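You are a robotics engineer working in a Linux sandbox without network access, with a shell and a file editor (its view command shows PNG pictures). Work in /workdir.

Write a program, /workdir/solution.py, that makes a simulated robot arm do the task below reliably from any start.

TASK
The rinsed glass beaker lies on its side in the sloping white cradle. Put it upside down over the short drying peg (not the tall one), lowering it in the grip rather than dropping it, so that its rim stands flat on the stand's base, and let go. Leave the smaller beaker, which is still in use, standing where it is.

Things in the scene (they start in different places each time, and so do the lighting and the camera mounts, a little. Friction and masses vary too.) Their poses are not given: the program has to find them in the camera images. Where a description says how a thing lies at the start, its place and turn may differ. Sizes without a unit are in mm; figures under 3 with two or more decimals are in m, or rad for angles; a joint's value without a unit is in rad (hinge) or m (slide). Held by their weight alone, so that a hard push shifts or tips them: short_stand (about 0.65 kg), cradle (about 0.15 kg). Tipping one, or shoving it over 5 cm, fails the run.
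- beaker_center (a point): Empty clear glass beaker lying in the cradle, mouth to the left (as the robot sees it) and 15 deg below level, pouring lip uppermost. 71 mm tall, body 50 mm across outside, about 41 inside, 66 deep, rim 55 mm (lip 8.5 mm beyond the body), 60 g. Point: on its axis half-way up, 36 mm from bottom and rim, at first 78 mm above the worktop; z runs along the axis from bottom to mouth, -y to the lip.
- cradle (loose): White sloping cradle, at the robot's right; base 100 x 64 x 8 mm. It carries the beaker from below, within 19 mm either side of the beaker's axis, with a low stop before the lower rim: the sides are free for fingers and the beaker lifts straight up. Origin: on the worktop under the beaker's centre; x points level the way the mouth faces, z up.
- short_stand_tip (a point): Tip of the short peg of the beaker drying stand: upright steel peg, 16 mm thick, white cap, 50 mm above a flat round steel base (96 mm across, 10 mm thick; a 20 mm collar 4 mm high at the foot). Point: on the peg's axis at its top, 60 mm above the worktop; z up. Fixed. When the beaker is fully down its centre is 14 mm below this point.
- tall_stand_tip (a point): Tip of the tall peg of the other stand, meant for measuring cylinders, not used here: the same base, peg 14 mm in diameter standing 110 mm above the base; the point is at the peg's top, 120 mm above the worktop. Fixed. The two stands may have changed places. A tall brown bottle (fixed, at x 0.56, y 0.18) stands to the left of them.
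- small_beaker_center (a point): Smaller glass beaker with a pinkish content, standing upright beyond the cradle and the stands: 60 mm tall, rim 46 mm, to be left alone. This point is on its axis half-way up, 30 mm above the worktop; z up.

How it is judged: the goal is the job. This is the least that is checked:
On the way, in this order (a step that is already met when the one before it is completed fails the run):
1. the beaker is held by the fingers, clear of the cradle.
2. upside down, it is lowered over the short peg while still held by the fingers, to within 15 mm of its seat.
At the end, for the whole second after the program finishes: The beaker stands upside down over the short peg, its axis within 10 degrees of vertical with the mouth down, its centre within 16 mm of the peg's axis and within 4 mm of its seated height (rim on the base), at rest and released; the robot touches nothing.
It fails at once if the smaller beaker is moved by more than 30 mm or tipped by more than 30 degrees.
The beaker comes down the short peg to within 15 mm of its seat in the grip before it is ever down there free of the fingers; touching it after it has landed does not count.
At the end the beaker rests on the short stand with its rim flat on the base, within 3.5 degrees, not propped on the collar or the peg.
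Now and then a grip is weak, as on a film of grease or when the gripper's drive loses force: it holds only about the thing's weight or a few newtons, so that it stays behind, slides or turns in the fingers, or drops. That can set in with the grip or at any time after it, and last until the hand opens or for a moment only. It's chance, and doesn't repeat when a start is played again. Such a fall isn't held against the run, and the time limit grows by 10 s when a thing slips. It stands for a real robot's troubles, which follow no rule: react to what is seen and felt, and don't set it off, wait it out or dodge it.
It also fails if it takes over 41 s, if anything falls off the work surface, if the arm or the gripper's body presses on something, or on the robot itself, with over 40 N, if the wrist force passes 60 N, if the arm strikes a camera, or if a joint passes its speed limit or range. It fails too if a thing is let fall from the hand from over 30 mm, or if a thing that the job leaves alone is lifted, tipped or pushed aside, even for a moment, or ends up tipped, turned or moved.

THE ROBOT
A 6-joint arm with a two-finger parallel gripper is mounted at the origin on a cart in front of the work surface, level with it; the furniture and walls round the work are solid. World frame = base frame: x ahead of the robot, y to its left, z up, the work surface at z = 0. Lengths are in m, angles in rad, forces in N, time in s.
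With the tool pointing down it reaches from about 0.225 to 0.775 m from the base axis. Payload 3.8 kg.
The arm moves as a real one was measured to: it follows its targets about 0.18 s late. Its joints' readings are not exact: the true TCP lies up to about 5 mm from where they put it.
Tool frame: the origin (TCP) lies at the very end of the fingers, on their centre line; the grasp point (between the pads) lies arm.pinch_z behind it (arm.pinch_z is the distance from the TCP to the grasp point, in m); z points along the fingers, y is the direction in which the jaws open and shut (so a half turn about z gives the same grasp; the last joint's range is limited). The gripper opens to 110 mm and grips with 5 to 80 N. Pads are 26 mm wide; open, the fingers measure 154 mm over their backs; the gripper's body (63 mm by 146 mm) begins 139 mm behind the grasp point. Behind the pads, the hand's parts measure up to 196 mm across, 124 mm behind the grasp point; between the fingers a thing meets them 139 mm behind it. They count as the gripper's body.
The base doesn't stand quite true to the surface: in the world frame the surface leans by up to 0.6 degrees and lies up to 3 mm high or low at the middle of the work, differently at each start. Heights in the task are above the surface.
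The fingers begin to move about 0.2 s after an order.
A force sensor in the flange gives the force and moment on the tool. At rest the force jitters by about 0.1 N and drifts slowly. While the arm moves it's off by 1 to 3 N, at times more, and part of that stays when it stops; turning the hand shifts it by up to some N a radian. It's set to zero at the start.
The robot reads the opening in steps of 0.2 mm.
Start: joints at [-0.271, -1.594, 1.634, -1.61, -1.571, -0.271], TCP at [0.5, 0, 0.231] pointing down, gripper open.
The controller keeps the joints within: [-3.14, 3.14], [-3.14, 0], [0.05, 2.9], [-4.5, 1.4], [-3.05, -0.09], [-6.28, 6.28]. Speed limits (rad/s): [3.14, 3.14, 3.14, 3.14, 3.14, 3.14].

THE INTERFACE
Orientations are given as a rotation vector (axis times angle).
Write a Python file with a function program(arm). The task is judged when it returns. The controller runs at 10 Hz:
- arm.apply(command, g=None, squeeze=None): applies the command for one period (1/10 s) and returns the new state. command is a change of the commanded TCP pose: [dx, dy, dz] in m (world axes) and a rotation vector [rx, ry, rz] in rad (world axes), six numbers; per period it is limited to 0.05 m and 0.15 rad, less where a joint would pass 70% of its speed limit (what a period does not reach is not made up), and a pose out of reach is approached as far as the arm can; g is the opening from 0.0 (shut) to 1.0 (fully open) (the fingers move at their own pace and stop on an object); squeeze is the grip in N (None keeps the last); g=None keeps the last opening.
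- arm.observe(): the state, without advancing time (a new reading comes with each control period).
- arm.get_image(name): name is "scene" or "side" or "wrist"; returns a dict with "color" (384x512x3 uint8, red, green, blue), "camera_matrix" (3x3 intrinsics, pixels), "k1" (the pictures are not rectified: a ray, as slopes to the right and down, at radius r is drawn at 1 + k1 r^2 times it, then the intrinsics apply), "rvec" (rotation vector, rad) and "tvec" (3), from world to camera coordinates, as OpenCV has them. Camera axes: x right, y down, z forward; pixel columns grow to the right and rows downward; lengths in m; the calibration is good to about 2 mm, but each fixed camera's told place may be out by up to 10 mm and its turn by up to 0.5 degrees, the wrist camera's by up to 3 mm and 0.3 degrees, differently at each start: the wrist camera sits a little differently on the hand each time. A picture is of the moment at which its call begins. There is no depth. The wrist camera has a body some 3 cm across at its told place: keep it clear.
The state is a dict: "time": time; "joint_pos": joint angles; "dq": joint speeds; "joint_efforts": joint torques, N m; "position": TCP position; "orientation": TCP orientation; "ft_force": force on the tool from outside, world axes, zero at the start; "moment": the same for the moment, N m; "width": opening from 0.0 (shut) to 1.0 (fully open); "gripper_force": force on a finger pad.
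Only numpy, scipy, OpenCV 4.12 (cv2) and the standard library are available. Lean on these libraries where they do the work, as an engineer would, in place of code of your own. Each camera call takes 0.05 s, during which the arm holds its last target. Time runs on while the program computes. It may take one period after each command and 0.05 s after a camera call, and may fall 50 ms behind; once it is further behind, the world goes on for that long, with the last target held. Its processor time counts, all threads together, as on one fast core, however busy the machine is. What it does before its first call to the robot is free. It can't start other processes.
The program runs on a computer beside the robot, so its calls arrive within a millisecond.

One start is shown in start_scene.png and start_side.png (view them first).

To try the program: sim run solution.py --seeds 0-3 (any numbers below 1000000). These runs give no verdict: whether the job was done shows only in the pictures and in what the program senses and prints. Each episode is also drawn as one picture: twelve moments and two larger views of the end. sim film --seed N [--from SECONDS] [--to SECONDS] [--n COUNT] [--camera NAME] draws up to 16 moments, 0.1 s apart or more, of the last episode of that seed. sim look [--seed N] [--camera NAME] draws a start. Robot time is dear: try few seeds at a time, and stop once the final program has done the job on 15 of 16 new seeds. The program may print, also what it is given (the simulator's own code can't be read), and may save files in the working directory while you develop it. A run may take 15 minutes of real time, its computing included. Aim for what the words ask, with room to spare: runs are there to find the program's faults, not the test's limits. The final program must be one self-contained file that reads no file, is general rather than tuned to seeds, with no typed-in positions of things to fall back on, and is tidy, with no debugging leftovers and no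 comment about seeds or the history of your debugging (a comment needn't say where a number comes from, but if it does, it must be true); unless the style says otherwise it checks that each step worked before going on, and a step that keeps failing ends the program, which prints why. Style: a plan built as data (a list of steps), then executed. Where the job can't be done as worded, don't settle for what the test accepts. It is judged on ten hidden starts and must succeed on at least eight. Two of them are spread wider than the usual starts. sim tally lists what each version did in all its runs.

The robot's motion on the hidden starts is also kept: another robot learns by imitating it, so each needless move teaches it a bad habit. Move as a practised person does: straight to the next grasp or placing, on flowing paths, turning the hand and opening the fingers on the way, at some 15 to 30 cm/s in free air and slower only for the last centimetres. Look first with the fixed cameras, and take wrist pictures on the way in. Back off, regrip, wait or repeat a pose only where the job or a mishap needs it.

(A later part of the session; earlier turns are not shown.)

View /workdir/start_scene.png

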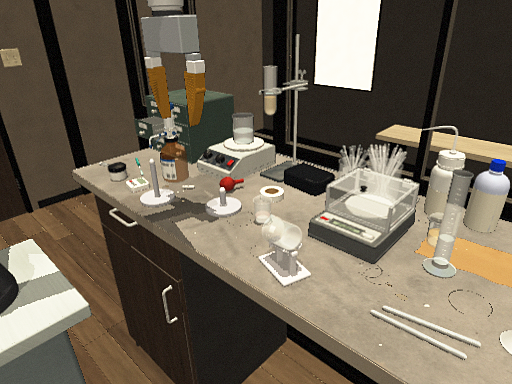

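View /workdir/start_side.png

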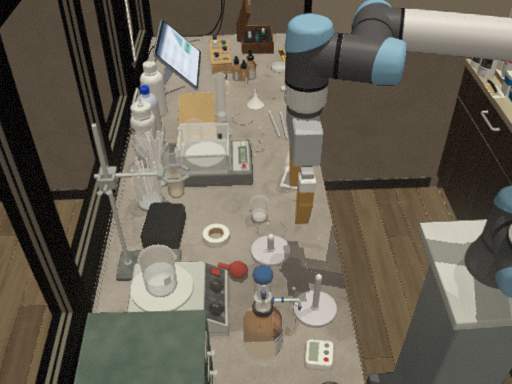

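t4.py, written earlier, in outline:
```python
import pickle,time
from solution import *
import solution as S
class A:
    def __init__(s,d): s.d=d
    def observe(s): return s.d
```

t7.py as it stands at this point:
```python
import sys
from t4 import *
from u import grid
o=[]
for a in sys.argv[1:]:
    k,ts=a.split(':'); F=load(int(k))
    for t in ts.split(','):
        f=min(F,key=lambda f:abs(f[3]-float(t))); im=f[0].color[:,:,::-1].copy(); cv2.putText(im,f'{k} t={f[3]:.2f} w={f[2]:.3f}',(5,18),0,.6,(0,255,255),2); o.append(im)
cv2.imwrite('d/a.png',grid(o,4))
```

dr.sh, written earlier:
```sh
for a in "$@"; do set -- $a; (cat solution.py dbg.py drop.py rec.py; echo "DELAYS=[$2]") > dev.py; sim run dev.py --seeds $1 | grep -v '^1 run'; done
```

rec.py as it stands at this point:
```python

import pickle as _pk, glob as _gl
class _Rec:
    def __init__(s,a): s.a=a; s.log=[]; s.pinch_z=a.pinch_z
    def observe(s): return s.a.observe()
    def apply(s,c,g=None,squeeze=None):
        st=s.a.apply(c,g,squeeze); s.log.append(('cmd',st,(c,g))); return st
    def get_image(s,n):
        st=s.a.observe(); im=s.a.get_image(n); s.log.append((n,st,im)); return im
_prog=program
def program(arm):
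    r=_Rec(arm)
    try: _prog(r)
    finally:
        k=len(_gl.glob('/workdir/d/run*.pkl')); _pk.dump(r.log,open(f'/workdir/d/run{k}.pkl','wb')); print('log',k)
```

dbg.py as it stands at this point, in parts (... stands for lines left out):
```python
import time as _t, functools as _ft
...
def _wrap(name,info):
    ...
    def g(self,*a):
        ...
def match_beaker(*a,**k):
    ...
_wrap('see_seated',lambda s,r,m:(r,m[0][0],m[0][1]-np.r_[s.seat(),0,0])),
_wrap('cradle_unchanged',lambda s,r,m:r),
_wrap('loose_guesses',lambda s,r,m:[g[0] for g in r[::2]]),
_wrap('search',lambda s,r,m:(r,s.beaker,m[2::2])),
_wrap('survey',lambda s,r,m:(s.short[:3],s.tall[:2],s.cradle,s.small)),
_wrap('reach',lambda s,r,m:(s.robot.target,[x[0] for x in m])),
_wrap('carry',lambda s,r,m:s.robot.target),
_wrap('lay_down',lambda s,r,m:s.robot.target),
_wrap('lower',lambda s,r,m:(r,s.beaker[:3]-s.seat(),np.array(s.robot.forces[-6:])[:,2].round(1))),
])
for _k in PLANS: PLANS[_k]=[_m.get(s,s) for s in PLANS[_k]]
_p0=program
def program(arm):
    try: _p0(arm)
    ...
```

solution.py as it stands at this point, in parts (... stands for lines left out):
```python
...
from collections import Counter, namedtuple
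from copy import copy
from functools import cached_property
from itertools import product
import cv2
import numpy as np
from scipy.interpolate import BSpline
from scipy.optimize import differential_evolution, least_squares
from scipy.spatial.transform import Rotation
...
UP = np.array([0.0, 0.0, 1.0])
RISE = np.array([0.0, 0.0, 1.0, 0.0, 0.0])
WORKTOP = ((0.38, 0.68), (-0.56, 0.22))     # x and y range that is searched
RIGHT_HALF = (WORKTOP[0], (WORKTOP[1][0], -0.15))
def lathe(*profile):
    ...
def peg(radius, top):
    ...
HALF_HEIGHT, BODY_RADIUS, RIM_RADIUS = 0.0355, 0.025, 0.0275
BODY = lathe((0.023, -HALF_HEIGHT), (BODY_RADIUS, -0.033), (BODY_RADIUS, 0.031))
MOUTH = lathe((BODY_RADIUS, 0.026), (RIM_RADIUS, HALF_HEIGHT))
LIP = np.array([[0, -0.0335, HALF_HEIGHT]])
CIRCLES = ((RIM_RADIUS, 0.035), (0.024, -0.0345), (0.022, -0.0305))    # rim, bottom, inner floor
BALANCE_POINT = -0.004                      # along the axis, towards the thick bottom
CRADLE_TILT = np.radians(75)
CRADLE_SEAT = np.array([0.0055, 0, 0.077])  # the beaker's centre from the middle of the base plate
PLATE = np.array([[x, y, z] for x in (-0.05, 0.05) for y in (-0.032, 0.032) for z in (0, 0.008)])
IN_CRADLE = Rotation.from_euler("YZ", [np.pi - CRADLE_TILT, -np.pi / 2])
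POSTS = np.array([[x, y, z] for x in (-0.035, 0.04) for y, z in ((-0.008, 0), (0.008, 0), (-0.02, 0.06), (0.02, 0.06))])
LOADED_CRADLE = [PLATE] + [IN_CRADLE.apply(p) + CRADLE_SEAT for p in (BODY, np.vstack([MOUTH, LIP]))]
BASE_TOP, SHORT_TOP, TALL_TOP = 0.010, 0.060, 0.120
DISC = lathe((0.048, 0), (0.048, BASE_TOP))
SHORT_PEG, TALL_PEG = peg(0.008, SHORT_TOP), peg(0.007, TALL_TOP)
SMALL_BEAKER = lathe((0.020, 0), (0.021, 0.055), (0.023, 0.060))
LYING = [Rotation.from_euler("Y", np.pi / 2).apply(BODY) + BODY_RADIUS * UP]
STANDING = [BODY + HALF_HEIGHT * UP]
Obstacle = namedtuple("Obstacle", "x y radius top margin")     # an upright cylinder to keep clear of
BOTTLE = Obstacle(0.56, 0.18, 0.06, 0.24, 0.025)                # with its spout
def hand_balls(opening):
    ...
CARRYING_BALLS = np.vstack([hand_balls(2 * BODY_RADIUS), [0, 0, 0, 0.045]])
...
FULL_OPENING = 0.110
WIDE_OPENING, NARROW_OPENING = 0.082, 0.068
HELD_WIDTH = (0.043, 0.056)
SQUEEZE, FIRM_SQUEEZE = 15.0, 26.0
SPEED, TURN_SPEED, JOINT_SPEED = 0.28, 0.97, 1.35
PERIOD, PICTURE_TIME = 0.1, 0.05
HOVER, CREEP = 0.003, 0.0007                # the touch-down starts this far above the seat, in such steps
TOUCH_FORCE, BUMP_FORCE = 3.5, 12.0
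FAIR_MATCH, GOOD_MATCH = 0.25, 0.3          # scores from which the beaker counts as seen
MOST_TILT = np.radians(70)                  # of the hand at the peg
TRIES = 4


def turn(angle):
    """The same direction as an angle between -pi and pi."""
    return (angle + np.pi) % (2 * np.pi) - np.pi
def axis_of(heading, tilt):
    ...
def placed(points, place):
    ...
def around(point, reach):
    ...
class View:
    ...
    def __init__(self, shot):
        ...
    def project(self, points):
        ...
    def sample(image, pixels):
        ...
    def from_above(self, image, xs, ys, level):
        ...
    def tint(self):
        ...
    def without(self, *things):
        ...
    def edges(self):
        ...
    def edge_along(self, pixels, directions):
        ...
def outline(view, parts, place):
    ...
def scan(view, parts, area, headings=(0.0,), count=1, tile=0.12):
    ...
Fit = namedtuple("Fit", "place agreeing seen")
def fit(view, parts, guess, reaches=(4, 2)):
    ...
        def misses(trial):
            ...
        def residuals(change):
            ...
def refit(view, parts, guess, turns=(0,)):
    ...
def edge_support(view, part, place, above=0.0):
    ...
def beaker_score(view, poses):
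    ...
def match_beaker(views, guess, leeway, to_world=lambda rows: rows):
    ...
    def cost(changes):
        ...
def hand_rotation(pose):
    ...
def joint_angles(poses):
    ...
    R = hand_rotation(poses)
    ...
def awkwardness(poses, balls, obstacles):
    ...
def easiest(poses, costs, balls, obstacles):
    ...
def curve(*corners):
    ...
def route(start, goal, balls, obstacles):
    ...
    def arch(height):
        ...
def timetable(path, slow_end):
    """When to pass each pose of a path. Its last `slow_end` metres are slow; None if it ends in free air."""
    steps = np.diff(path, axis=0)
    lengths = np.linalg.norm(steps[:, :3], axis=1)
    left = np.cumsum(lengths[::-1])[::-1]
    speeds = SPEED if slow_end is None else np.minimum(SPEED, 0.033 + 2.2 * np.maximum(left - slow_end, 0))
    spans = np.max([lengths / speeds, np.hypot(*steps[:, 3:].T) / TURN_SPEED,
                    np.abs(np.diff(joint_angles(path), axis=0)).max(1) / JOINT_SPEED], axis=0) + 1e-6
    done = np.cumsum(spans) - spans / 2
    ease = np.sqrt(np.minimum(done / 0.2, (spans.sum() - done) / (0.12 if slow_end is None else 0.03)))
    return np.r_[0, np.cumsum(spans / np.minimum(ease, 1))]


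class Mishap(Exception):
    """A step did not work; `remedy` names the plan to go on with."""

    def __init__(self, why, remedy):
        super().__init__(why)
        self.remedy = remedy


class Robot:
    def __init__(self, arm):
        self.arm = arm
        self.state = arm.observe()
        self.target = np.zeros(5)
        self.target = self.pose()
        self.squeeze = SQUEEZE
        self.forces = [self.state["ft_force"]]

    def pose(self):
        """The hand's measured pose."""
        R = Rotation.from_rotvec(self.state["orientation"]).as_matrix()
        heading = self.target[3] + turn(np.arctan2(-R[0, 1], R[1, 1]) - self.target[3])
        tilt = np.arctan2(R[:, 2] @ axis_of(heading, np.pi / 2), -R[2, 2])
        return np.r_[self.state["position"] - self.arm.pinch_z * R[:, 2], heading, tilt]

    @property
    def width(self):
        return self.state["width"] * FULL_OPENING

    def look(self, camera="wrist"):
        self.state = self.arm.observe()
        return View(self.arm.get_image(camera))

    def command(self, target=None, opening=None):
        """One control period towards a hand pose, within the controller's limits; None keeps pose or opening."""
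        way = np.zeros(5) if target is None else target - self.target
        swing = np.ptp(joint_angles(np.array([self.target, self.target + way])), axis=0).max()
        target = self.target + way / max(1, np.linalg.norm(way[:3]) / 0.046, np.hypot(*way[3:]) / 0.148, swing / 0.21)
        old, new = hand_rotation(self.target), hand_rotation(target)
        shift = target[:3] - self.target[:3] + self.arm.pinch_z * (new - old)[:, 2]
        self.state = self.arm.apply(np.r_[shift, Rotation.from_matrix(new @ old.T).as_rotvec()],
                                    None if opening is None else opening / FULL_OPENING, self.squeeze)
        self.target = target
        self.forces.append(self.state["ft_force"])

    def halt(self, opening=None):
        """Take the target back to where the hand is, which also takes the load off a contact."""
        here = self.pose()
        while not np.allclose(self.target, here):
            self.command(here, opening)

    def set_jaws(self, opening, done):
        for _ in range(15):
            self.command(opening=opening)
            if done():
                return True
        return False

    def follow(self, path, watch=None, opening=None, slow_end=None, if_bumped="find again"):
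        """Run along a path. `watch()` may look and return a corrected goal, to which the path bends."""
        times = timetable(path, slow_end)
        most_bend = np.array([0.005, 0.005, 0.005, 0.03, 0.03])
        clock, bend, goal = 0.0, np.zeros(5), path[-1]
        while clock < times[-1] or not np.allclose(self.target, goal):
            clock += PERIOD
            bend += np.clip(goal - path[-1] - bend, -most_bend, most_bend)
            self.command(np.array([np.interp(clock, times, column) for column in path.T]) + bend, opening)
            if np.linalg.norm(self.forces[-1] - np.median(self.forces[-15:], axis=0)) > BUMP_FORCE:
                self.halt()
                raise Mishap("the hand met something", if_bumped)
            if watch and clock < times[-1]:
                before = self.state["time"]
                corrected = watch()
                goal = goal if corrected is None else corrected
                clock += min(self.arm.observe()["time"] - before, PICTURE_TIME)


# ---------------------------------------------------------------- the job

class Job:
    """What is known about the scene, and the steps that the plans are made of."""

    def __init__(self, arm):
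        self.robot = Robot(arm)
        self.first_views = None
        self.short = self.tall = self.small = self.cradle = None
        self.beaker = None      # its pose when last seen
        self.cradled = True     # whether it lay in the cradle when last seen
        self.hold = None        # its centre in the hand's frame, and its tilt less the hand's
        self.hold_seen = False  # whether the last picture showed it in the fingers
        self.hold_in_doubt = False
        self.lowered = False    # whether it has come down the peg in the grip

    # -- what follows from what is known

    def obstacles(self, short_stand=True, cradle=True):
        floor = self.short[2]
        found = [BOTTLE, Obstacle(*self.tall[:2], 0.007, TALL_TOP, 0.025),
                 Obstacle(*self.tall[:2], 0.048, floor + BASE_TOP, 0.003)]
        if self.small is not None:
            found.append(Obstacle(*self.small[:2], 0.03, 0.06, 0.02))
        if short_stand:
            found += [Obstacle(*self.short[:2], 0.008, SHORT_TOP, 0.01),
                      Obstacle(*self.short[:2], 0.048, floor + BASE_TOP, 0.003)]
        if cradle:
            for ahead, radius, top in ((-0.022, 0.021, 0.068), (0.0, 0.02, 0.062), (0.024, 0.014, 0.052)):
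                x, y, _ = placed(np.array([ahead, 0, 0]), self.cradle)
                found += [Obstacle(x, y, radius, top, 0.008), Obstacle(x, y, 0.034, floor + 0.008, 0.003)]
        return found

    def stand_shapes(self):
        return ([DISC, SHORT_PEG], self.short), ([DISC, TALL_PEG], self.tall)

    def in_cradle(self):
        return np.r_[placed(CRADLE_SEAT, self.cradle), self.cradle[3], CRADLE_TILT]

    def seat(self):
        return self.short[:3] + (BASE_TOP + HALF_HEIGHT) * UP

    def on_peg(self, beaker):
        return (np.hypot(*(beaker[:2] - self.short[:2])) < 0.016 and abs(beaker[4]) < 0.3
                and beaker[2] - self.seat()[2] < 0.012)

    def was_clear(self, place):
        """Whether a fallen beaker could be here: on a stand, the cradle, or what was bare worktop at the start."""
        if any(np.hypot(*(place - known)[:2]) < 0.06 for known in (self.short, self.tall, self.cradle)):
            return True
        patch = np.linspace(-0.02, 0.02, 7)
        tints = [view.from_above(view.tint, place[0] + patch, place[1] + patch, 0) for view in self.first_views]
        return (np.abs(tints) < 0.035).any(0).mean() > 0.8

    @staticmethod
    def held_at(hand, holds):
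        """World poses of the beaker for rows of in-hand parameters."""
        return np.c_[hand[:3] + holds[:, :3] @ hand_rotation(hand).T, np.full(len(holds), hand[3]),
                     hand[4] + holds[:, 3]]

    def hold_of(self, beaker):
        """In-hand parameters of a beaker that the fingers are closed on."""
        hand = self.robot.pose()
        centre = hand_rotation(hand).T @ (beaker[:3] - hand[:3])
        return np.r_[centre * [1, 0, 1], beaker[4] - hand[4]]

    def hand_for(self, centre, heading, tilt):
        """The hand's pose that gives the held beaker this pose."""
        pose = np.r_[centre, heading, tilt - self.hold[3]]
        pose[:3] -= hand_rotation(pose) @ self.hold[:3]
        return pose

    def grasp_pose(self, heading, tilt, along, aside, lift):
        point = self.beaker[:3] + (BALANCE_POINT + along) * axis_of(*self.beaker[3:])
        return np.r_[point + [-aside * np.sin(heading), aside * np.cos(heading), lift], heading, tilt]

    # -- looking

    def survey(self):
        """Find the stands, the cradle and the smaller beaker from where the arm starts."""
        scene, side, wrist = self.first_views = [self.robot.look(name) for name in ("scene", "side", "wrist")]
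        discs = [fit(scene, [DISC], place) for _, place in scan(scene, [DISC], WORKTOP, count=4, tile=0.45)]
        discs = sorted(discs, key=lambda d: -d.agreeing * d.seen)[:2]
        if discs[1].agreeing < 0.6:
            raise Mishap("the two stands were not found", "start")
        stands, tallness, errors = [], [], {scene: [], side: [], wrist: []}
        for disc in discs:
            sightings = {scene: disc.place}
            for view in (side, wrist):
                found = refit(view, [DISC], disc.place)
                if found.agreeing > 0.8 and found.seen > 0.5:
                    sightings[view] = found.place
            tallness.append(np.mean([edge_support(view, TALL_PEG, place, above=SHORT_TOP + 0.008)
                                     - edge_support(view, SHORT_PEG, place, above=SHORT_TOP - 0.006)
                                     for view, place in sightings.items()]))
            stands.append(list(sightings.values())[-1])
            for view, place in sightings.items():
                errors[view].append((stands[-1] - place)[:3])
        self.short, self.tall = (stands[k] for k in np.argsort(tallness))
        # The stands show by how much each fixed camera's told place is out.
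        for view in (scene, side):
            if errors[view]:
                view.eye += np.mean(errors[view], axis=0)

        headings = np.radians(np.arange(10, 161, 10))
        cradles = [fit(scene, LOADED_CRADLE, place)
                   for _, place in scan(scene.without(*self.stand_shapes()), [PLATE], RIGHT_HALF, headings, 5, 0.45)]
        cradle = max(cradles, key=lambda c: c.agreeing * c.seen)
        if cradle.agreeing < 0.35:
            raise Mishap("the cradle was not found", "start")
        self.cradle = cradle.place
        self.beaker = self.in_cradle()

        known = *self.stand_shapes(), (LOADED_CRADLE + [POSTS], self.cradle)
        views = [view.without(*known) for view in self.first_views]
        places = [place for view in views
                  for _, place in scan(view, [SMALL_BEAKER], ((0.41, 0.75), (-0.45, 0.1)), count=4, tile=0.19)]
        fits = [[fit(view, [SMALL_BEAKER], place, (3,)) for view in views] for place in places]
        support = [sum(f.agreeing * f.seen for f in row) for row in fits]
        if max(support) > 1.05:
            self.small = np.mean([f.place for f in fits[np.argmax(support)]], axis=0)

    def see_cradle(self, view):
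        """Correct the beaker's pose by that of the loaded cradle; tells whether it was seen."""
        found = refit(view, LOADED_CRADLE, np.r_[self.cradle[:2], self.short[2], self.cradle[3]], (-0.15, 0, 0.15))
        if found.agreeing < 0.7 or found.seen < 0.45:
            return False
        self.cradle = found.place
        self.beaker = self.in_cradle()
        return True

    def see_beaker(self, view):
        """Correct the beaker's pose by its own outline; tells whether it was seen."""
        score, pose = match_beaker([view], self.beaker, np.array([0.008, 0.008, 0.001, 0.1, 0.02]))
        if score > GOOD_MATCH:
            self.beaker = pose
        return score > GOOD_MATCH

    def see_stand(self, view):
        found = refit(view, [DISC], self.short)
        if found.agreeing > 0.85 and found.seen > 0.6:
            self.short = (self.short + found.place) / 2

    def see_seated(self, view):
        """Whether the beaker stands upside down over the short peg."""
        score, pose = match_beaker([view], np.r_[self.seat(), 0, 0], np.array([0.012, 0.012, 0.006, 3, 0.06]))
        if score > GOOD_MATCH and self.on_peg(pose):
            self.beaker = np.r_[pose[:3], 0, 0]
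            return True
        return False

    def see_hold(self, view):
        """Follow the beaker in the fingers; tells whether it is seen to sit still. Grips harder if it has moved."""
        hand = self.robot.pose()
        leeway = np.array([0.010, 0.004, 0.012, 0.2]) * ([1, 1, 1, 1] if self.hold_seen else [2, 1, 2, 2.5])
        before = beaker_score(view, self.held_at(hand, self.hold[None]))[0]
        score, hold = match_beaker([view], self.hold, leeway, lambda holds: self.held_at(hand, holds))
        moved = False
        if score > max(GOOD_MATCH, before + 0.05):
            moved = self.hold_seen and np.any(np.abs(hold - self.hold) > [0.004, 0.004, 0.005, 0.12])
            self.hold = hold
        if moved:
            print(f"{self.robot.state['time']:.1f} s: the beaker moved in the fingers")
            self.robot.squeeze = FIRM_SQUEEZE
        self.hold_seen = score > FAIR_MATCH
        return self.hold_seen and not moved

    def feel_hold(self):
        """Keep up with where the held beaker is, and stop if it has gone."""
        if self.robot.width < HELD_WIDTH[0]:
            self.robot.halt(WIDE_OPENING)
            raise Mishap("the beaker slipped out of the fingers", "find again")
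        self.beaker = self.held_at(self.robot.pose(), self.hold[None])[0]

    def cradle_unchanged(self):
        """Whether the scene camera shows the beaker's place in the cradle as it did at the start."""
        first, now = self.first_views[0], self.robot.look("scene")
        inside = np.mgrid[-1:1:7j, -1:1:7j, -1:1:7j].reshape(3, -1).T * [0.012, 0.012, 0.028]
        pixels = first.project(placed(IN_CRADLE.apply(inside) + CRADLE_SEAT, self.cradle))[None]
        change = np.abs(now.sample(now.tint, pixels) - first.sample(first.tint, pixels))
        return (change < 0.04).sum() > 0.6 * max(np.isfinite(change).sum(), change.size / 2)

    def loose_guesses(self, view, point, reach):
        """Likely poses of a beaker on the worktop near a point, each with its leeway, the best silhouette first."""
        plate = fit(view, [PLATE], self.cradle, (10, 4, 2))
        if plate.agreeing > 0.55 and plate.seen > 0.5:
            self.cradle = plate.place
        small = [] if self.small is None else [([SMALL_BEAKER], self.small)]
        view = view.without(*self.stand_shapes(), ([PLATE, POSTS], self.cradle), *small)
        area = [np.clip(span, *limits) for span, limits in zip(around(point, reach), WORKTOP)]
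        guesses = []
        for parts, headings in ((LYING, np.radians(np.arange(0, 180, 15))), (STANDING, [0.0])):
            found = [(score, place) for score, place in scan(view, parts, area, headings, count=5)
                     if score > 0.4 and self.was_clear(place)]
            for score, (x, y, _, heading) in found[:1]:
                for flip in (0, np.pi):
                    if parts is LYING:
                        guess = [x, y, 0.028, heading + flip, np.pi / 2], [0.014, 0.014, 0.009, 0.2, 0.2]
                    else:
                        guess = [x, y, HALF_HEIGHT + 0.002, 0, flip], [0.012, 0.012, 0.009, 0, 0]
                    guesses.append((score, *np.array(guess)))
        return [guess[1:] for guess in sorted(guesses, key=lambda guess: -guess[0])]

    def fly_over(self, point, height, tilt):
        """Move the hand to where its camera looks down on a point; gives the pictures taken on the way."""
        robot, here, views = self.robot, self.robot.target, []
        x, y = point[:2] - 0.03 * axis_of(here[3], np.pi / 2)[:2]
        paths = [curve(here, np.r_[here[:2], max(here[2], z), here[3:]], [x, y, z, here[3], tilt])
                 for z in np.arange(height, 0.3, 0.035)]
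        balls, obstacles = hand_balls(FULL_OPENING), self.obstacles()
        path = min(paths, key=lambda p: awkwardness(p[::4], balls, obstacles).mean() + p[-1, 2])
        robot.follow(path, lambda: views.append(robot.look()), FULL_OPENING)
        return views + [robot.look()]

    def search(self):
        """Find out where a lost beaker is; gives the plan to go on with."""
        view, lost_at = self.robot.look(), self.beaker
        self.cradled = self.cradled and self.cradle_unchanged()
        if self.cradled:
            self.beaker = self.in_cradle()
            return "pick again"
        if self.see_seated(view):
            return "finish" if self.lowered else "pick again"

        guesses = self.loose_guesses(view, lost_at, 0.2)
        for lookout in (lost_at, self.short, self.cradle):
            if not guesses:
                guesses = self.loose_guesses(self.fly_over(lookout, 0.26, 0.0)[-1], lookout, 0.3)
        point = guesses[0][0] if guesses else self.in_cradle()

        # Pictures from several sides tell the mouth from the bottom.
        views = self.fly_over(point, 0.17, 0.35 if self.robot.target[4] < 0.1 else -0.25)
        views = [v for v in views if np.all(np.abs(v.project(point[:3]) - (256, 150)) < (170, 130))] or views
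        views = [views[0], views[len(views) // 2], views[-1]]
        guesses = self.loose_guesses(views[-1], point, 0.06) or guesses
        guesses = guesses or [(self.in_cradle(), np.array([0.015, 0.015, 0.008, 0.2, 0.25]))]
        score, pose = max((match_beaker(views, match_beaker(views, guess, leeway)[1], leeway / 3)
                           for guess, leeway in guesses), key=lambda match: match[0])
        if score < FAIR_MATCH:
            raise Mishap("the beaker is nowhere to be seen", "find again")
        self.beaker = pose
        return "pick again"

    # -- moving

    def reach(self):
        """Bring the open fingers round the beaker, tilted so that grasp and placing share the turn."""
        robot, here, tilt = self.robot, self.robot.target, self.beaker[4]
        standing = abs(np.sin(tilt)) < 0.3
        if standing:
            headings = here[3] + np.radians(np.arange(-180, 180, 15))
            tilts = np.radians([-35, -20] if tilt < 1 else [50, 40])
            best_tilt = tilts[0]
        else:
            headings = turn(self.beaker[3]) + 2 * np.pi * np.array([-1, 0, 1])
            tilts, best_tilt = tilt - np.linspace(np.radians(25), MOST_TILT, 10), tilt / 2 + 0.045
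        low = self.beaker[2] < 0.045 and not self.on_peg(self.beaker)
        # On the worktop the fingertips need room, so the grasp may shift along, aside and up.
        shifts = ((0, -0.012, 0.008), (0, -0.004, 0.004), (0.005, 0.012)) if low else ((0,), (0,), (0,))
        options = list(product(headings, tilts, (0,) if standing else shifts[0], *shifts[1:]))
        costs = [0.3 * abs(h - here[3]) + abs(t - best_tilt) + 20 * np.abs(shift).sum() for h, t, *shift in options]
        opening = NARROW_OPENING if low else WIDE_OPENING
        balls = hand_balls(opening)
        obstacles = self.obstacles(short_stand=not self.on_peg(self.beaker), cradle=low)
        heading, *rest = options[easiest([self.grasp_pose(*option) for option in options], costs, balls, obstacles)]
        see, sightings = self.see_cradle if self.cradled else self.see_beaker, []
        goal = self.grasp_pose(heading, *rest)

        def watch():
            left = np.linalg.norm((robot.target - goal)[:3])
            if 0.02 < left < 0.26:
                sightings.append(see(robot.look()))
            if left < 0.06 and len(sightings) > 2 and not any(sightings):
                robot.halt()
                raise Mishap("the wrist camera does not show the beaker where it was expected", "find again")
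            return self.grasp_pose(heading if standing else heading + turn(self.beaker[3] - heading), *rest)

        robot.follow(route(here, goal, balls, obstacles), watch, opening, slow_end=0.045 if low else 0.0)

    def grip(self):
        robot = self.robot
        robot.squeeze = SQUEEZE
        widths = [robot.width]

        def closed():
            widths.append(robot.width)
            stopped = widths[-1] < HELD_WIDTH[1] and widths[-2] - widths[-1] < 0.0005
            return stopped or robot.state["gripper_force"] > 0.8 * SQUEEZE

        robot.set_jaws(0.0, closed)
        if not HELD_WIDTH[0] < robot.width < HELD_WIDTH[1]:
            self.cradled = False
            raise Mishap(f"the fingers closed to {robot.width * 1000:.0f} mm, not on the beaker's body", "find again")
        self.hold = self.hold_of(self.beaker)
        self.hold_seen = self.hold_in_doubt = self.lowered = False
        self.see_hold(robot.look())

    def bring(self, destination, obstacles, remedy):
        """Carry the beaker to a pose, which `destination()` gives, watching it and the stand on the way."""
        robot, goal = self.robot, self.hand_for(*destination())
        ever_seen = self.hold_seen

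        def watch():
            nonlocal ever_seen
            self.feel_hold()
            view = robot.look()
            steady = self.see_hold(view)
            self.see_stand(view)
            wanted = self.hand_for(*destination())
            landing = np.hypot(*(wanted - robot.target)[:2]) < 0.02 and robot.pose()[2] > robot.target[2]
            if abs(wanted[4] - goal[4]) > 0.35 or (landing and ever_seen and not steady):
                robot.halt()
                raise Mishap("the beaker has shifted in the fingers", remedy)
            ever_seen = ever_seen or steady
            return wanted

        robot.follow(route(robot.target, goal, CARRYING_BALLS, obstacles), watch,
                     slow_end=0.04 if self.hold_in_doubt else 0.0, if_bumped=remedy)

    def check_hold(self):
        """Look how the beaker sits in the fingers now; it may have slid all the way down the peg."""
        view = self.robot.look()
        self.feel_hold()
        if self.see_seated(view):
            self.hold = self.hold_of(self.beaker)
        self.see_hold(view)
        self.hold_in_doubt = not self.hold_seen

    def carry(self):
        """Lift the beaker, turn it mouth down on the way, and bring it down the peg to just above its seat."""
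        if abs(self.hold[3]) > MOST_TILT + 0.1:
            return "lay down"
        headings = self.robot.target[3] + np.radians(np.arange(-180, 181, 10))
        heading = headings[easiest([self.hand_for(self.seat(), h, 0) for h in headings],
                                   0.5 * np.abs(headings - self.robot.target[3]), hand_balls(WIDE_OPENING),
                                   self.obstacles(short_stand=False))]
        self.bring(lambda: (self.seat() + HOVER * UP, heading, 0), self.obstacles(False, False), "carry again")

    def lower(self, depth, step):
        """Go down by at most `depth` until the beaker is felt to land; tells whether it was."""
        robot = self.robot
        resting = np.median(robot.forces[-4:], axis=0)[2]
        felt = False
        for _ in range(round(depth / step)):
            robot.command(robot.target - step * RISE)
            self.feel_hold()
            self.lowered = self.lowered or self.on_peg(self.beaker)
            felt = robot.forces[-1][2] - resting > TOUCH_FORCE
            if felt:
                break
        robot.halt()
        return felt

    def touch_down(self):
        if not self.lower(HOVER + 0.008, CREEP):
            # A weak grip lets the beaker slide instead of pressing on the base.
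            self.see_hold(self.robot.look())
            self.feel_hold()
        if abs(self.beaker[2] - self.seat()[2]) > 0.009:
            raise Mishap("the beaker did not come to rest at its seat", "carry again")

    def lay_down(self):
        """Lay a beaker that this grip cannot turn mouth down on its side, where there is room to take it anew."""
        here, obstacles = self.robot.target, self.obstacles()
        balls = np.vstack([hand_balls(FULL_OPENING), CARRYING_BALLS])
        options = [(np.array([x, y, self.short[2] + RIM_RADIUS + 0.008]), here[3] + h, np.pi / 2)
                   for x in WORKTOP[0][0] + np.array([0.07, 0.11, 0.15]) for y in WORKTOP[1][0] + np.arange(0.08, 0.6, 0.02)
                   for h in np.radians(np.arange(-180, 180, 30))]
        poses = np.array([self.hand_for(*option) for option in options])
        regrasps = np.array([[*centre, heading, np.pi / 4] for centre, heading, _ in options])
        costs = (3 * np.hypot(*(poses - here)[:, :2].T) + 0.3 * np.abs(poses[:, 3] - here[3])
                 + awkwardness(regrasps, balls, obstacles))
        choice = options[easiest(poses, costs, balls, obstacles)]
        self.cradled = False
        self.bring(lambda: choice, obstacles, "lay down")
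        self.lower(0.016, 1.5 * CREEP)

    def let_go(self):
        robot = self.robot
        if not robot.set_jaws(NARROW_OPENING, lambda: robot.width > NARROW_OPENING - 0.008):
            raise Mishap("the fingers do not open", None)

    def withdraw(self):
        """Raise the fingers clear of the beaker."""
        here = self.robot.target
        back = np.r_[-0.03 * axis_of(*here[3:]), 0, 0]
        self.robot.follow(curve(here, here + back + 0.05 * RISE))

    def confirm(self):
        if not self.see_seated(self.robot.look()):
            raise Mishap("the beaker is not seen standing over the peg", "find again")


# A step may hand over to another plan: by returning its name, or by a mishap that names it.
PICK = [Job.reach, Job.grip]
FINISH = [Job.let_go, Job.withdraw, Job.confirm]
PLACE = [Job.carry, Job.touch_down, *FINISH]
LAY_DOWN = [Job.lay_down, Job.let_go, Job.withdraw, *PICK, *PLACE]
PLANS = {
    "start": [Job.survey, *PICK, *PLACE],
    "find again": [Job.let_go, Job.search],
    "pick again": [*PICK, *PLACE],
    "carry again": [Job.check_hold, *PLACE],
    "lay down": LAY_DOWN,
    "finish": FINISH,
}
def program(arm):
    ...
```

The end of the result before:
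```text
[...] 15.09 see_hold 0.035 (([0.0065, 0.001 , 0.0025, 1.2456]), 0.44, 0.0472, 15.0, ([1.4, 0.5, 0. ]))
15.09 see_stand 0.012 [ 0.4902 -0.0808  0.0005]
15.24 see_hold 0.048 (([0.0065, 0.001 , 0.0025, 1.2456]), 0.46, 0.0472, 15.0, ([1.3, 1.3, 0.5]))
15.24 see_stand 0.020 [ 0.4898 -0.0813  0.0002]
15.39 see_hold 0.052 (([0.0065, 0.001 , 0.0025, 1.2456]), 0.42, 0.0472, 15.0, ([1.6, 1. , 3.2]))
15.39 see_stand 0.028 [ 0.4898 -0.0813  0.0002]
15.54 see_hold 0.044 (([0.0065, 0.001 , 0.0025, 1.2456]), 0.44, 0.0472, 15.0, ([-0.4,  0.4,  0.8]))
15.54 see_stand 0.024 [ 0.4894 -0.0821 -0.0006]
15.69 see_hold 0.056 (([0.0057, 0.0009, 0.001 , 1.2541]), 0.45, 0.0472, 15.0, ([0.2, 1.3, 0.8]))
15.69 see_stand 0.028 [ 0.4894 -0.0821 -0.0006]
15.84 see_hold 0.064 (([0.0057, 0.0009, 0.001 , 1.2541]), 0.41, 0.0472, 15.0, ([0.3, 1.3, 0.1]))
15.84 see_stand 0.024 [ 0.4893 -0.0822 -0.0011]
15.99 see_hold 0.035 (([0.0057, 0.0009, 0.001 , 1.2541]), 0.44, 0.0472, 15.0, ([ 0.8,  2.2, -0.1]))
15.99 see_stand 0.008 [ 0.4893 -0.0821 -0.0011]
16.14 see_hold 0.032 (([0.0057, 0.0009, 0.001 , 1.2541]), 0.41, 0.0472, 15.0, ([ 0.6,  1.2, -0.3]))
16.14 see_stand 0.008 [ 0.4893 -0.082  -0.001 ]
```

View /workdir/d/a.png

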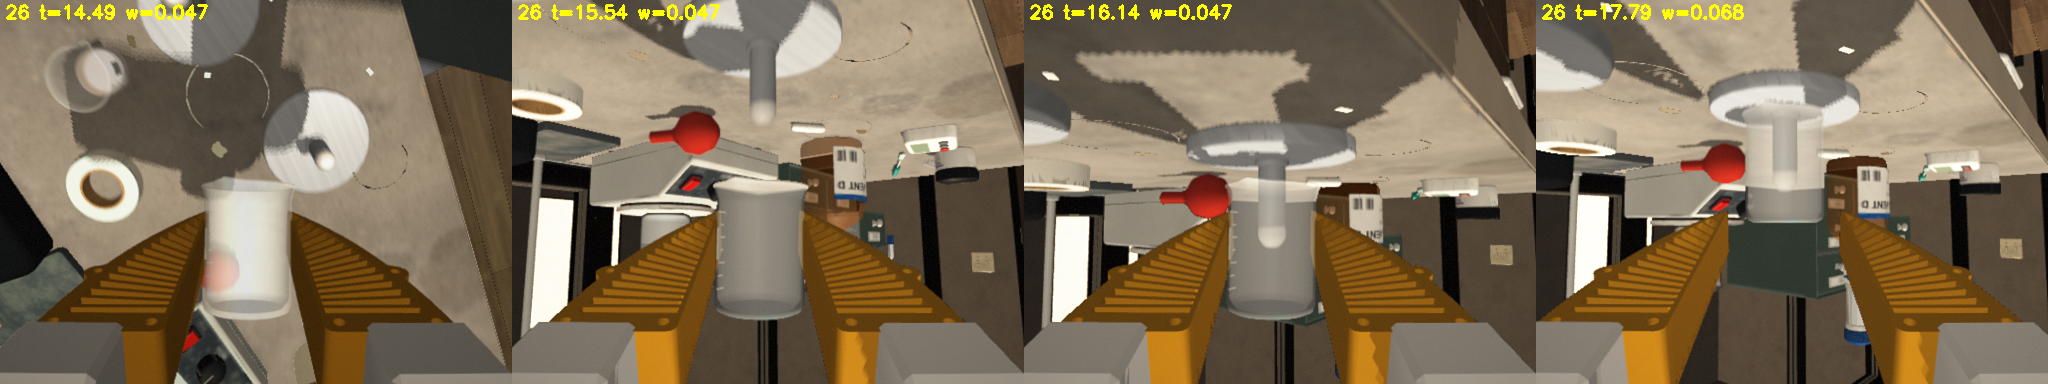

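```bash
cd /workdir; cat > t17.py <<'E'
from t4 import *
for k,t0,t1,q in ((17,12,14,[0.4498,-0.3667,0.0232,1.1531,1.6302]),(19,8.3,9.8,[0.4256,-0.3793,0.0349,0,3.1416]),(19,16,18,[0.4533,-0.2,0.026,1.2,1.6]),(26,8.5,12.9,[0.577,-0.1112,0.0263,4.329,1.6163]),(5,14,16,[0.4421,-0.4157,0.0222,4.4776,1.5863])):
    q=np.array(q); out=[]
    for v,h,w,t in load(k):
        if t0<t<t1:
            s,p=match_beaker([v],q,np.array([.008,.008,.001,.1,.02])); q=p if s>.3 else q
            f,_=match_beaker([v],np.r_[q[:3],q[3]+np.pi,np.pi-q[4]],np.array([.008,.008,.004,.1,.1])); out.append(f'{s:.2f}/{f:.2f}')
    print(k,' '.join(out))
E
python3 t17.py
```

```text
17 0.42/0.53 0.42/0.37 0.39/0.44 0.40/0.35 0.47/0.40 0.40/0.35 0.34/0.26 0.35/0.25 0.36/0.25
19 0.47/0.50 0.51/0.50 0.49/0.47 0.44/0.44 0.42/0.39 0.45/0.39 0.43/0.35 0.42/0.31 0.44/0.33
19 0.47/0.28 0.44/0.51 0.46/0.35 0.38/0.43 0.43/0.39 0.35/0.27 0.40/0.25 0.36/0.22 0.38/0.23
26 0.32/0.33 0.30/0.31 0.35/0.40 0.33/0.36 0.36/0.37 0.39/0.35 0.43/0.38 0.39/0.39 0.41/0.38 0.41/0.37 0.38/0.39 0.40/0.38 0.42/0.40 0.41/0.38 0.40/0.37 0.39/0.42 0.39/0.47 0.38/0.49 0.39/0.51 0.39/0.41 0.40/0.40 0.39/0.40 0.40/0.39 0.39/0.40 0.39/0.38
5 0.36/0.34 0.35/0.34 0.35/0.32 0.32/0.28 0.31/0.27 0.32/0.27 0.33/0.25 0.32/0.27
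```

```bash
cd /workdir; cp solution.py v2.py; cat > t18.py <<'E'
from t4 import *
U=pickle.load(open('d/U.pkl','rb'))
fr=[(v,held(h,np.array([[0.0060,0.0009,0.0015,1.25]]))) for v,h,w,t in load(26) if 14.3<t<16.2]
fr=[(v,match_beaker([v],q[0],np.array([.003,.003,.003,.01,.05]))[1]) for v,q in fr]
for z in (-.034,-.033,-.031,.022,.025,.028,.031,.033):
    best=[]
    for r in np.arange(.022,.029,.00025):
      for sl in np.arange(0,1.3,.1):
        e=[]
        for v,q in fr:
            a=axis_of(q[3],q[4]); s=np.cross(a,q[:3]-v.eye); s/=np.linalg.norm(s)
            P=np.array([q[:3]+z*a+k*r*s for k in (-1,1)])[None]; T=np.array([a+k*sl*s for k in (-1,1)])[None]
            px=v.project(P); e.append(v.edge_along(px,v.project(P+1e-4*T)-px).mean())
        best.append((np.mean(e),r,sl))
    print(z,np.round(max(best),4))
E
python3 t18.py
```

```text
Traceback (most recent call last):
  File "/workdir/t18.py", line 3, in <module>
    fr=[(v,held(h,np.array([[0.0060,0.0009,0.0015,1.25]]))) for v,h,w,t in load(26) if 14.3<t<16.2]
           ~~~~^^^^^^^^^^^^^^^^^^^^^^^^^^^^^^^^^^^^^^^^^^^
  File "/workdir/t4.py", line 15, in <lambda>
    held=lambda h,u: Job.held_at(None,h,u)
                     ~~~~~~~~~~~^^^^^^^^^^
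TypeError: Job.held_at() takes 2 positional arguments but 3 were given
```

```bash
cd /workdir; sed -i 's/Job.held_at(None,h,u)/Job.held_at(h,u)/' t4.py; python3 t18.py
```

```text
-0.034 [0.5428 0.0245 0.2   ]
-0.033 [0.6512 0.0248 0.2   ]
-0.031 [0.7315 0.029  0.    ]
0.022 [0.3015 0.022  0.    ]
0.025 [0.4879 0.022  0.    ]
0.028 [0.4337 0.023  0.3   ]
0.031 [0.3327 0.0235 0.4   ]
0.033 [0.2782 0.026  0.7   ]
```

```bash
cd /workdir; python3 - <<'E'
s=open('solution.py').read()
def rep(a,b):
    global s
    assert s.count(a)==1,a
    s=s.replace(a,b)
rep('''    def grip(self):
''','''    def check_ends(self):
        """Before gripping a fallen beaker, make sure from close by which end is its mouth."""
        if self.cradled or self.on_peg(self.beaker):
            return
        view, (*centre, heading, tilt) = self.robot.look(), self.beaker
        ray = centre - view.eye
        if abs(ray @ axis_of(heading, tilt)) < 0.35 * np.linalg.norm(ray):
            return      # seen square from the side, the ends look alike
        leeway = np.array([0.008, 0.008, 0.004, 0.1, 0.1])
        score, _ = match_beaker([view], self.beaker, leeway)
        other_score, other = match_beaker([view], np.r_[centre, heading + np.pi, np.pi - tilt], leeway)
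        if other_score > max(GOOD_MATCH, score + 0.04):
            self.beaker = other
            raise Mishap("the beaker lies the other way round", "pick again")

    def grip(self):
''')
rep('''    "pick again": [*PICK, *PLACE],''','''    "pick again": [Job.reach, Job.check_ends, Job.grip, *PLACE],''')
rep("MOST_TILT = np.radians(70)                  # of the hand at the peg","MOST_TILT = np.radians(65)                  # of the hand at the peg, where its camera nears the worktop")
rep("np.linspace(np.radians(25), MOST_TILT, 10)","np.linspace(np.radians(25), MOST_TILT, 9)")
rep("np.array([0.012, 0.012, 0.006, 3, 0.06]))\n        if score > GOOD_MATCH and self.on_peg(pose):\n            self.beaker = np.r_[pose[:3], 0, 0]\n            return True\n        return False\n","np.array([0.011, 0.011, 0.006, 3, 0.06]))\n        if score > GOOD_MATCH:\n            self.beaker = np.r_[pose[:3], 0, 0]\n        return score > GOOD_MATCH\n")
rep("        self.hold_in_doubt = False\n","        self.hold_in_doubt = False      # whether it shifted and has not been seen since\n")
open('solution.py','w').write(s)
E
sed -i "s/_pk.dump(r.log,/_pk.dump(r.log if len(r.log)<220 else r.log[:4]+[x for i,x in enumerate(r.log[4:]) if x[0]=='cmd' or i%3==0],/" rec.py
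sed -i "s/^_wrap('lay_down'/_wrap('check_ends',lambda s,r,m:[x[0] for x in m]),\n_wrap('lay_down'/" dbg.py
awk 'length>120{print FNR}' solution.py; bash dr.sh "27 0.6" "28 1.0" "29 -0.17" | cut -c1-260
```

```text
862
seed 27: ran (9.12 s, 0.17 s of it while the program computed)
  peaks (forces smoothed over 0.04 s; joint_speed as a share of its limit): {'wrist_N': 7.07, 'joint_speed': 0.44}
  printed:
    the beaker stands upside down over the short peg
    0.10 survey 0.421 (([ 0.4904, -0.2049,  0.0007]), ([0.4683, 0.0806]), ([ 0.4525, -0.4363, -0.0021,  1.0276]), ([ 0.5822, -0.2474,  0.    ,  0.0017]))
    3.07 reach 0.356 (([ 0.4512, -0.4359,  0.0785,  1.0395,  0.6981]), [])
    6.17 carry 1.247 [ 0.4877 -0.2027  0.0536  1.0395 -0.6099]
    6.87 lower 0.018 (np.True_, ([ 0.    , -0.0001,  0.0002]), ([-1.4, -1.7, -1.4, -0.1,  3. ,  6.5]))
    7.77 see_seated 0.040 (np.True_, 0.56, ([-0.0002,  0.0002,  0.0007,  0.3098, -0.01  ]))
    log 27
seed 27 drawn, picture: /workdir/pics/film_37_27.png
seed 28: ran (40.63 s, 0.98 s of it while the program computed)
  peaks (forces smoothed over 0.04 s; joint_speed as a share of its limit): {'wrist_N': 31.91, 'joint_speed': 0.43}
  printed:
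    5.4 s, step 'carry': the beaker slipped out of the fingers
    8.3 s, step 'grip': the fingers closed to 37 mm, not on the beaker's body
    10.1 s, step 'search': the hand met something
    17.7 s, step 'grip': the fingers closed to 37 mm, not on the beaker's body
    26.1 s, step 'grip': the fingers closed to 0 mm, not on the beaker's body
    28.0 s, step 'search': the hand met something
    33.5 s, step 'search': the beaker is nowhere to be seen
    39.1 s, step 'search': the beaker is nowhere to be seen
    giving up at step 'search'
    0.10 survey 0.403 (([ 0.4476, -0.0523,  0.0004]), ([ 0.4924, -0.2056]), ([ 0.5132, -0.4471, -0.0003,  1.2165]), ([ 0.6269, -0.2277, -0.0001, -0.0024]))
    3.17 reach 0.379 (([ 0.5086, -0.445 ,  0.0811,  1.2194,  0.6981]), [])
    5.67 cradle_unchanged 0.011 True
    5.67 search 0.017 ('pick again', ([ 0.5099, -0.4414,  0.08  ,  1.2194,  1.309 ]), [])
    7.87 reach 0.438 (([ 0.5087, -0.4448,  0.08  ,  1.2098,  0.6981]), [])
    7.87 check_ends 0.000 []
    8.67 see_seated 0.024 (np.False_, 0.0, ([-0.0005, -0.0005,  0.0002,  0.1036,  0.    ]))
    8.67 loose_guesses 0.144 [([ 0.596 , -0.542 ,  0.028 ,  0.    ,  1.5708])]
    10.22 see_seated 0.036 (np.False_, 0.0, ([-0.0005, -0.0005,  0.0002,  0.1036,  0.    ]))
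    10.22 loose_guesses 0.144 []
    11.32 loose_guesses 0.116 []
    13.12 loose_guesses 0.220 []
    15.00 loose_guesses 0.172 []
    15.84 loose_guesses 0.024 []
    15.84 search 1.143 ('pick again', ([ 0.5083, -0.4452,  0.0814,  1.2424,  1.3624]), [(0.25, ([ 0.5083, -0.4452,  0.0814,  1.2424,  1.3624]))])
    17.26 reach 0.379 (([ 0.5038, -0.4576,  0.0834,  1.2319,  0.7516]), [0.32, 0.32, 0.29, 0.27, 0.21, 0.15])
    17.26 check_ends 0.058 [0.17, 0.14]
    18.11 see_seated 0.032 (np.False_, 0.06, ([-0.0109, -0.011 , -0.0051,  0.4519, -0.0499]))
    18.11 loose_guesses 0.096 []
    19.61 loose_guesses 0.136 []
    21.41 loose_guesses 0.144 []
    23.21 loose_guesses 0.123 []
    23.96 loose_guesses 0.020 []
    23.96 search 1.044 ('pick again', ([ 0.5086, -0.4463,  0.0873,  1.1993,  1.3735]), [(0.26, ([ 0.5086, -0.4463,  0.0873,  1.1993,  1.3735]))])
    25.31 reach 0.271 (([ 0.5016, -0.4648,  0.0863,  1.2398,  0.7626]), [0.31, 0.31, 0.31, 0.23, 0.22, 0.15])
    25.31 check_ends 0.089 [0.15, 0.15]
    26.46 see_seated 0.047 (np.False_, 0.06, ([-0.0104, -0.0104, -0.0057,  1.1348, -0.0596]))
    26.46 loose_guesses 0.120 [([ 0.599 , -0.548 ,  0.0375,  0.    ,  0.    ]), ([ 0.59  , -0.554 ,  0.028 ,  2.8798,  1.5708])]
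    28.11 see_seated 0.032 (np.False_, 0.0, ([-0.0005, -0.0005,  0.0002,  0.1036,  0.    ]))
    28.11 loose_guesses 0.136 []
    29.01 loose_guesses 0.172 []
    30.81 loose_guesses 0.220 []
    32.67 loose_guesses 0.171 []
    33.48 loose_guesses 0.044 []
    33.73 see_seated 0.036 (np.False_, 0.0, ([-0.0005, -0.0005,  0.0002,  0.1036,  0.    ]))
    33.73 loose_guesses 0.132 []
    34.69 loose_guesses 0.138 []
    36.54 loose_guesses 0.155 []
    38.40 loose_guesses 0.120 []
    39.15 loose_guesses 0.044 []
    log 28
seed 28 drawn, picture: /workdir/pics/film_38_28.png
seed 29: ran (21.14 s, 1.09 s of it while the program computed)
  peaks (forces smoothed over 0.04 s; joint_speed as a share of its limit): {'wrist_N': 39.9, 'joint_speed': 0.48}
  printed:
    5.9 s, step 'carry': the beaker has shifted in the fingers
    6.0 s, step 'check_hold': the beaker slipped out of the fingers
    6.6 s, step 'reach': the hand met something
    8.2 s, step 'search': the beaker is nowhere to be seen
    13.6 s, step 'reach': the wrist camera does not show the beaker where it was expected
    the beaker stands upside down over the short peg
    0.10 survey 0.422 (([ 0.5562, -0.1704,  0.0017]), ([0.4607, 0.0249]), ([ 0.4888, -0.3991,  0.0001,  1.4856]), ([ 0.6267, -0.2391,  0.    , -0.0017]))
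    3.23 reach 0.367 (([ 0.4817, -0.404 ,  0.0821,  1.4951,  0.6981]), [])
    6.38 cradle_unchanged 0.005 False
    6.38 see_seated 0.036 (np.True_, 0.37, ([-0.0107,  0.0107,  0.0043,  0.2505,  0.029 ]))
    6.38 search 0.050 ('pick again', ([ 0.545 , -0.1598,  0.0526,  0.    ,  0.    ]), [])
    6.73 see_seated 0.044 (np.False_, 0.22, ([-0.0109,  0.0024,  0.0024,  1.258 , -0.0169]))
    6.73 loose_guesses 0.168 [([ 0.662 , -0.1048,  0.0375,  0.    ,  0.    ]), ([ 0.533 , -0.2038,  0.028 ,  1.309 ,  1.5708])]
    8.17 loose_guesses 0.024 []
    8.79 see_seated 0.044 (np.False_, 0.2, ([-0.0077,  0.0047,  0.0007,  2.8265, -0.0586]))
    8.79 loose_guesses 0.168 []
    9.97 loose_guesses 0.230 []
    10.51 loose_guesses 0.236 []
    11.94 loose_guesses 0.123 []
    12.69 loose_guesses 0.024 []
    12.69 search 1.166 ('pick again', ([ 0.4826, -0.4036,  0.0871,  1.4877,  1.3699]), [(0.29, ([ 0.4826, -0.4036,  0.0871,  1.4877,  1.3699]))])
    13.69 see_seated 0.031 (np.True_, 0.38, ([-0.0048,  0.0064, -0.0048, -2.3423, -0.0536]))
    13.69 search 0.034 ('pick again', ([ 0.5509, -0.1641,  0.0434,  0.    ,  0.    ]), [])
    16.04 reach 0.520 (([ 0.5512, -0.167 ,  0.0495,  1.4933, -0.6109]), [0.25, 0.3, 0.27, 0.31, 0.44, 0.45, 0.5, 0.51, 0.5, 0.49])
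    16.04 check_ends 0.000 []
    18.09 carry 0.614 [ 0.5551 -0.1714  0.0532  1.4933 -0.6127]
    18.89 lower 0.020 (np.True_, ([ 0.    , -0.    , -0.0007]), ([-2.4, -2.1, -1.8, -1.8,  1.2,  4.4]))
    19.79 see_seated 0.032 (np.True_, 0.52, ([ 0.0001, -0.001 , -0.0002, -1.4489,  0.0022]))
    log 29
seed 29 drawn, picture: /workdir/pics/film_39_29.png
```

View /workdir/pics/film_38_28.png

```bash
cd /workdir; python3 t7.py 28:5.0,5.3,5.7,7.6 29:5.8,6.38,6.75,8.8; grep -E 'see_hold' d/run28.txt | sed 's/array//g' | tail -8; sim film --seed 28 --from 4.6 --to 6.1 --n 16
```

View /workdir/d/a.png

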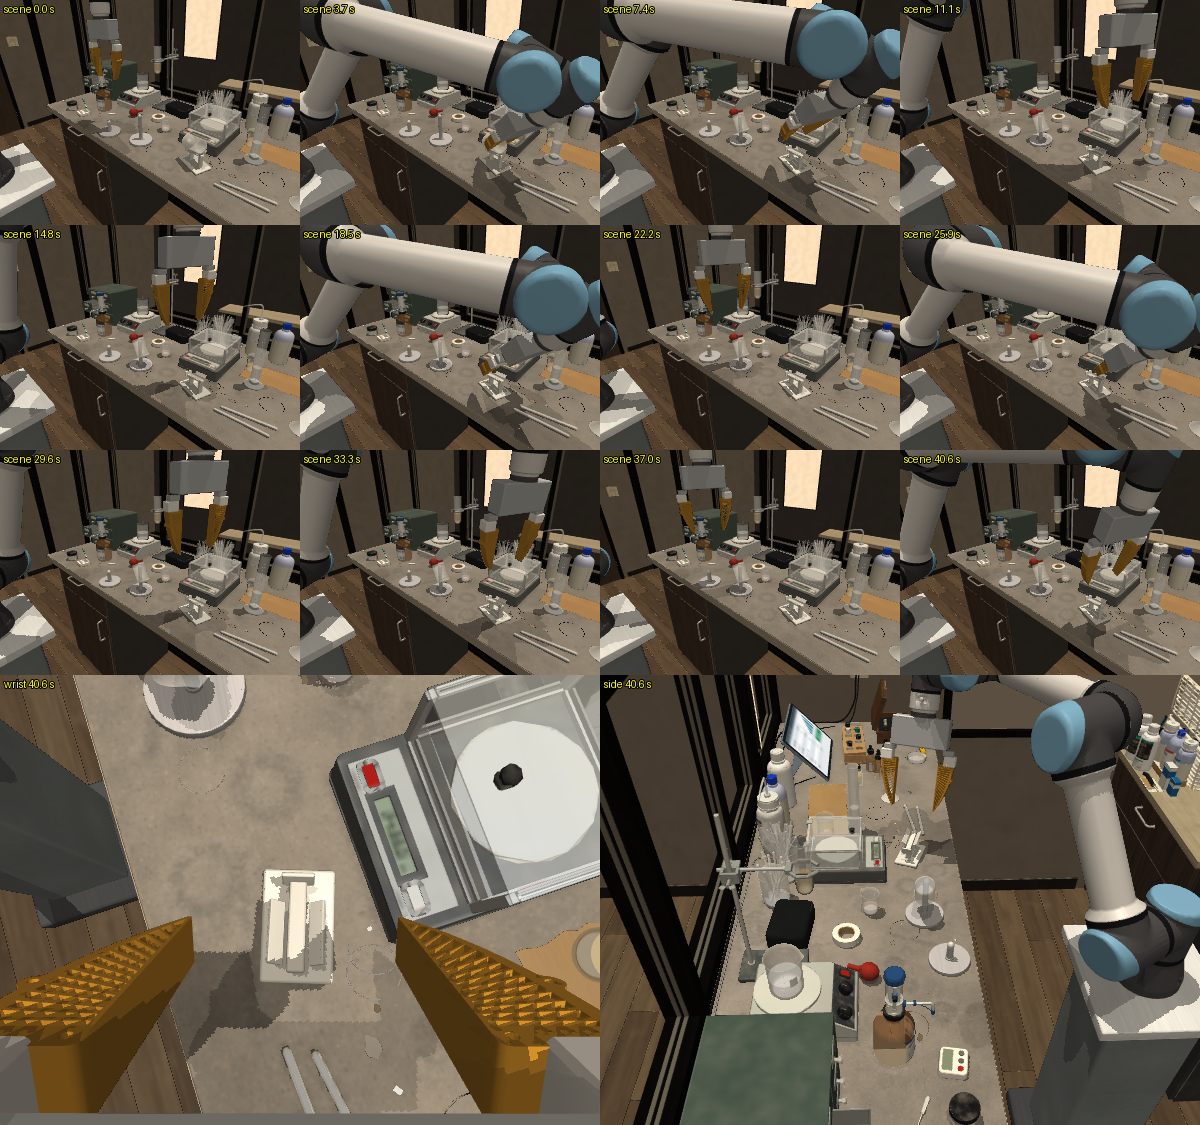

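```text
4.02 see_hold 0.052 (([-0.0025,  0.0011,  0.005 ,  0.6066]), 0.39, 0.0478, 15.0, ([-1.1, -2.4, -3.6]))
4.17 see_hold 0.056 (([-0.0025,  0.0011,  0.005 ,  0.6066]), 0.39, 0.0478, 15.0, ([-0.4, -3.3, -1.7]))
4.32 see_hold 0.059 (([-0.0025,  0.0011,  0.005 ,  0.6066]), 0.42, 0.0478, 15.0, ([-2.1, -4.7, -0.2]))
4.47 see_hold 0.056 (([-0.0025,  0.0011,  0.005 ,  0.6066]), 0.44, 0.0478, 15.0, ([-1.4, -3. ,  0.1]))
4.62 see_hold 0.056 (([-0.0025,  0.0011,  0.005 ,  0.6066]), 0.48, 0.0478, 15.0, ([-0.4, -1.9,  0.9]))
4.77 see_hold 0.061 (([-0.0025,  0.0011,  0.005 ,  0.6066]), 0.54, 0.0478, 15.0, ([ 0.6, -2. ,  0.4]))
4.92 see_hold 0.059 (([-0.0026,  0.0012,  0.008 ,  0.6118]), 0.52, 0.0509, 0.0, ([0. , 0. , 0.4]))
5.07 see_hold 0.061 (([-0.0026,  0.0012,  0.008 ,  0.6118]), 0.15, 0.0436, 0.0, ([-0.1, -0.9,  0.7]))
picture: /workdir/pics/part_0_28.png
```

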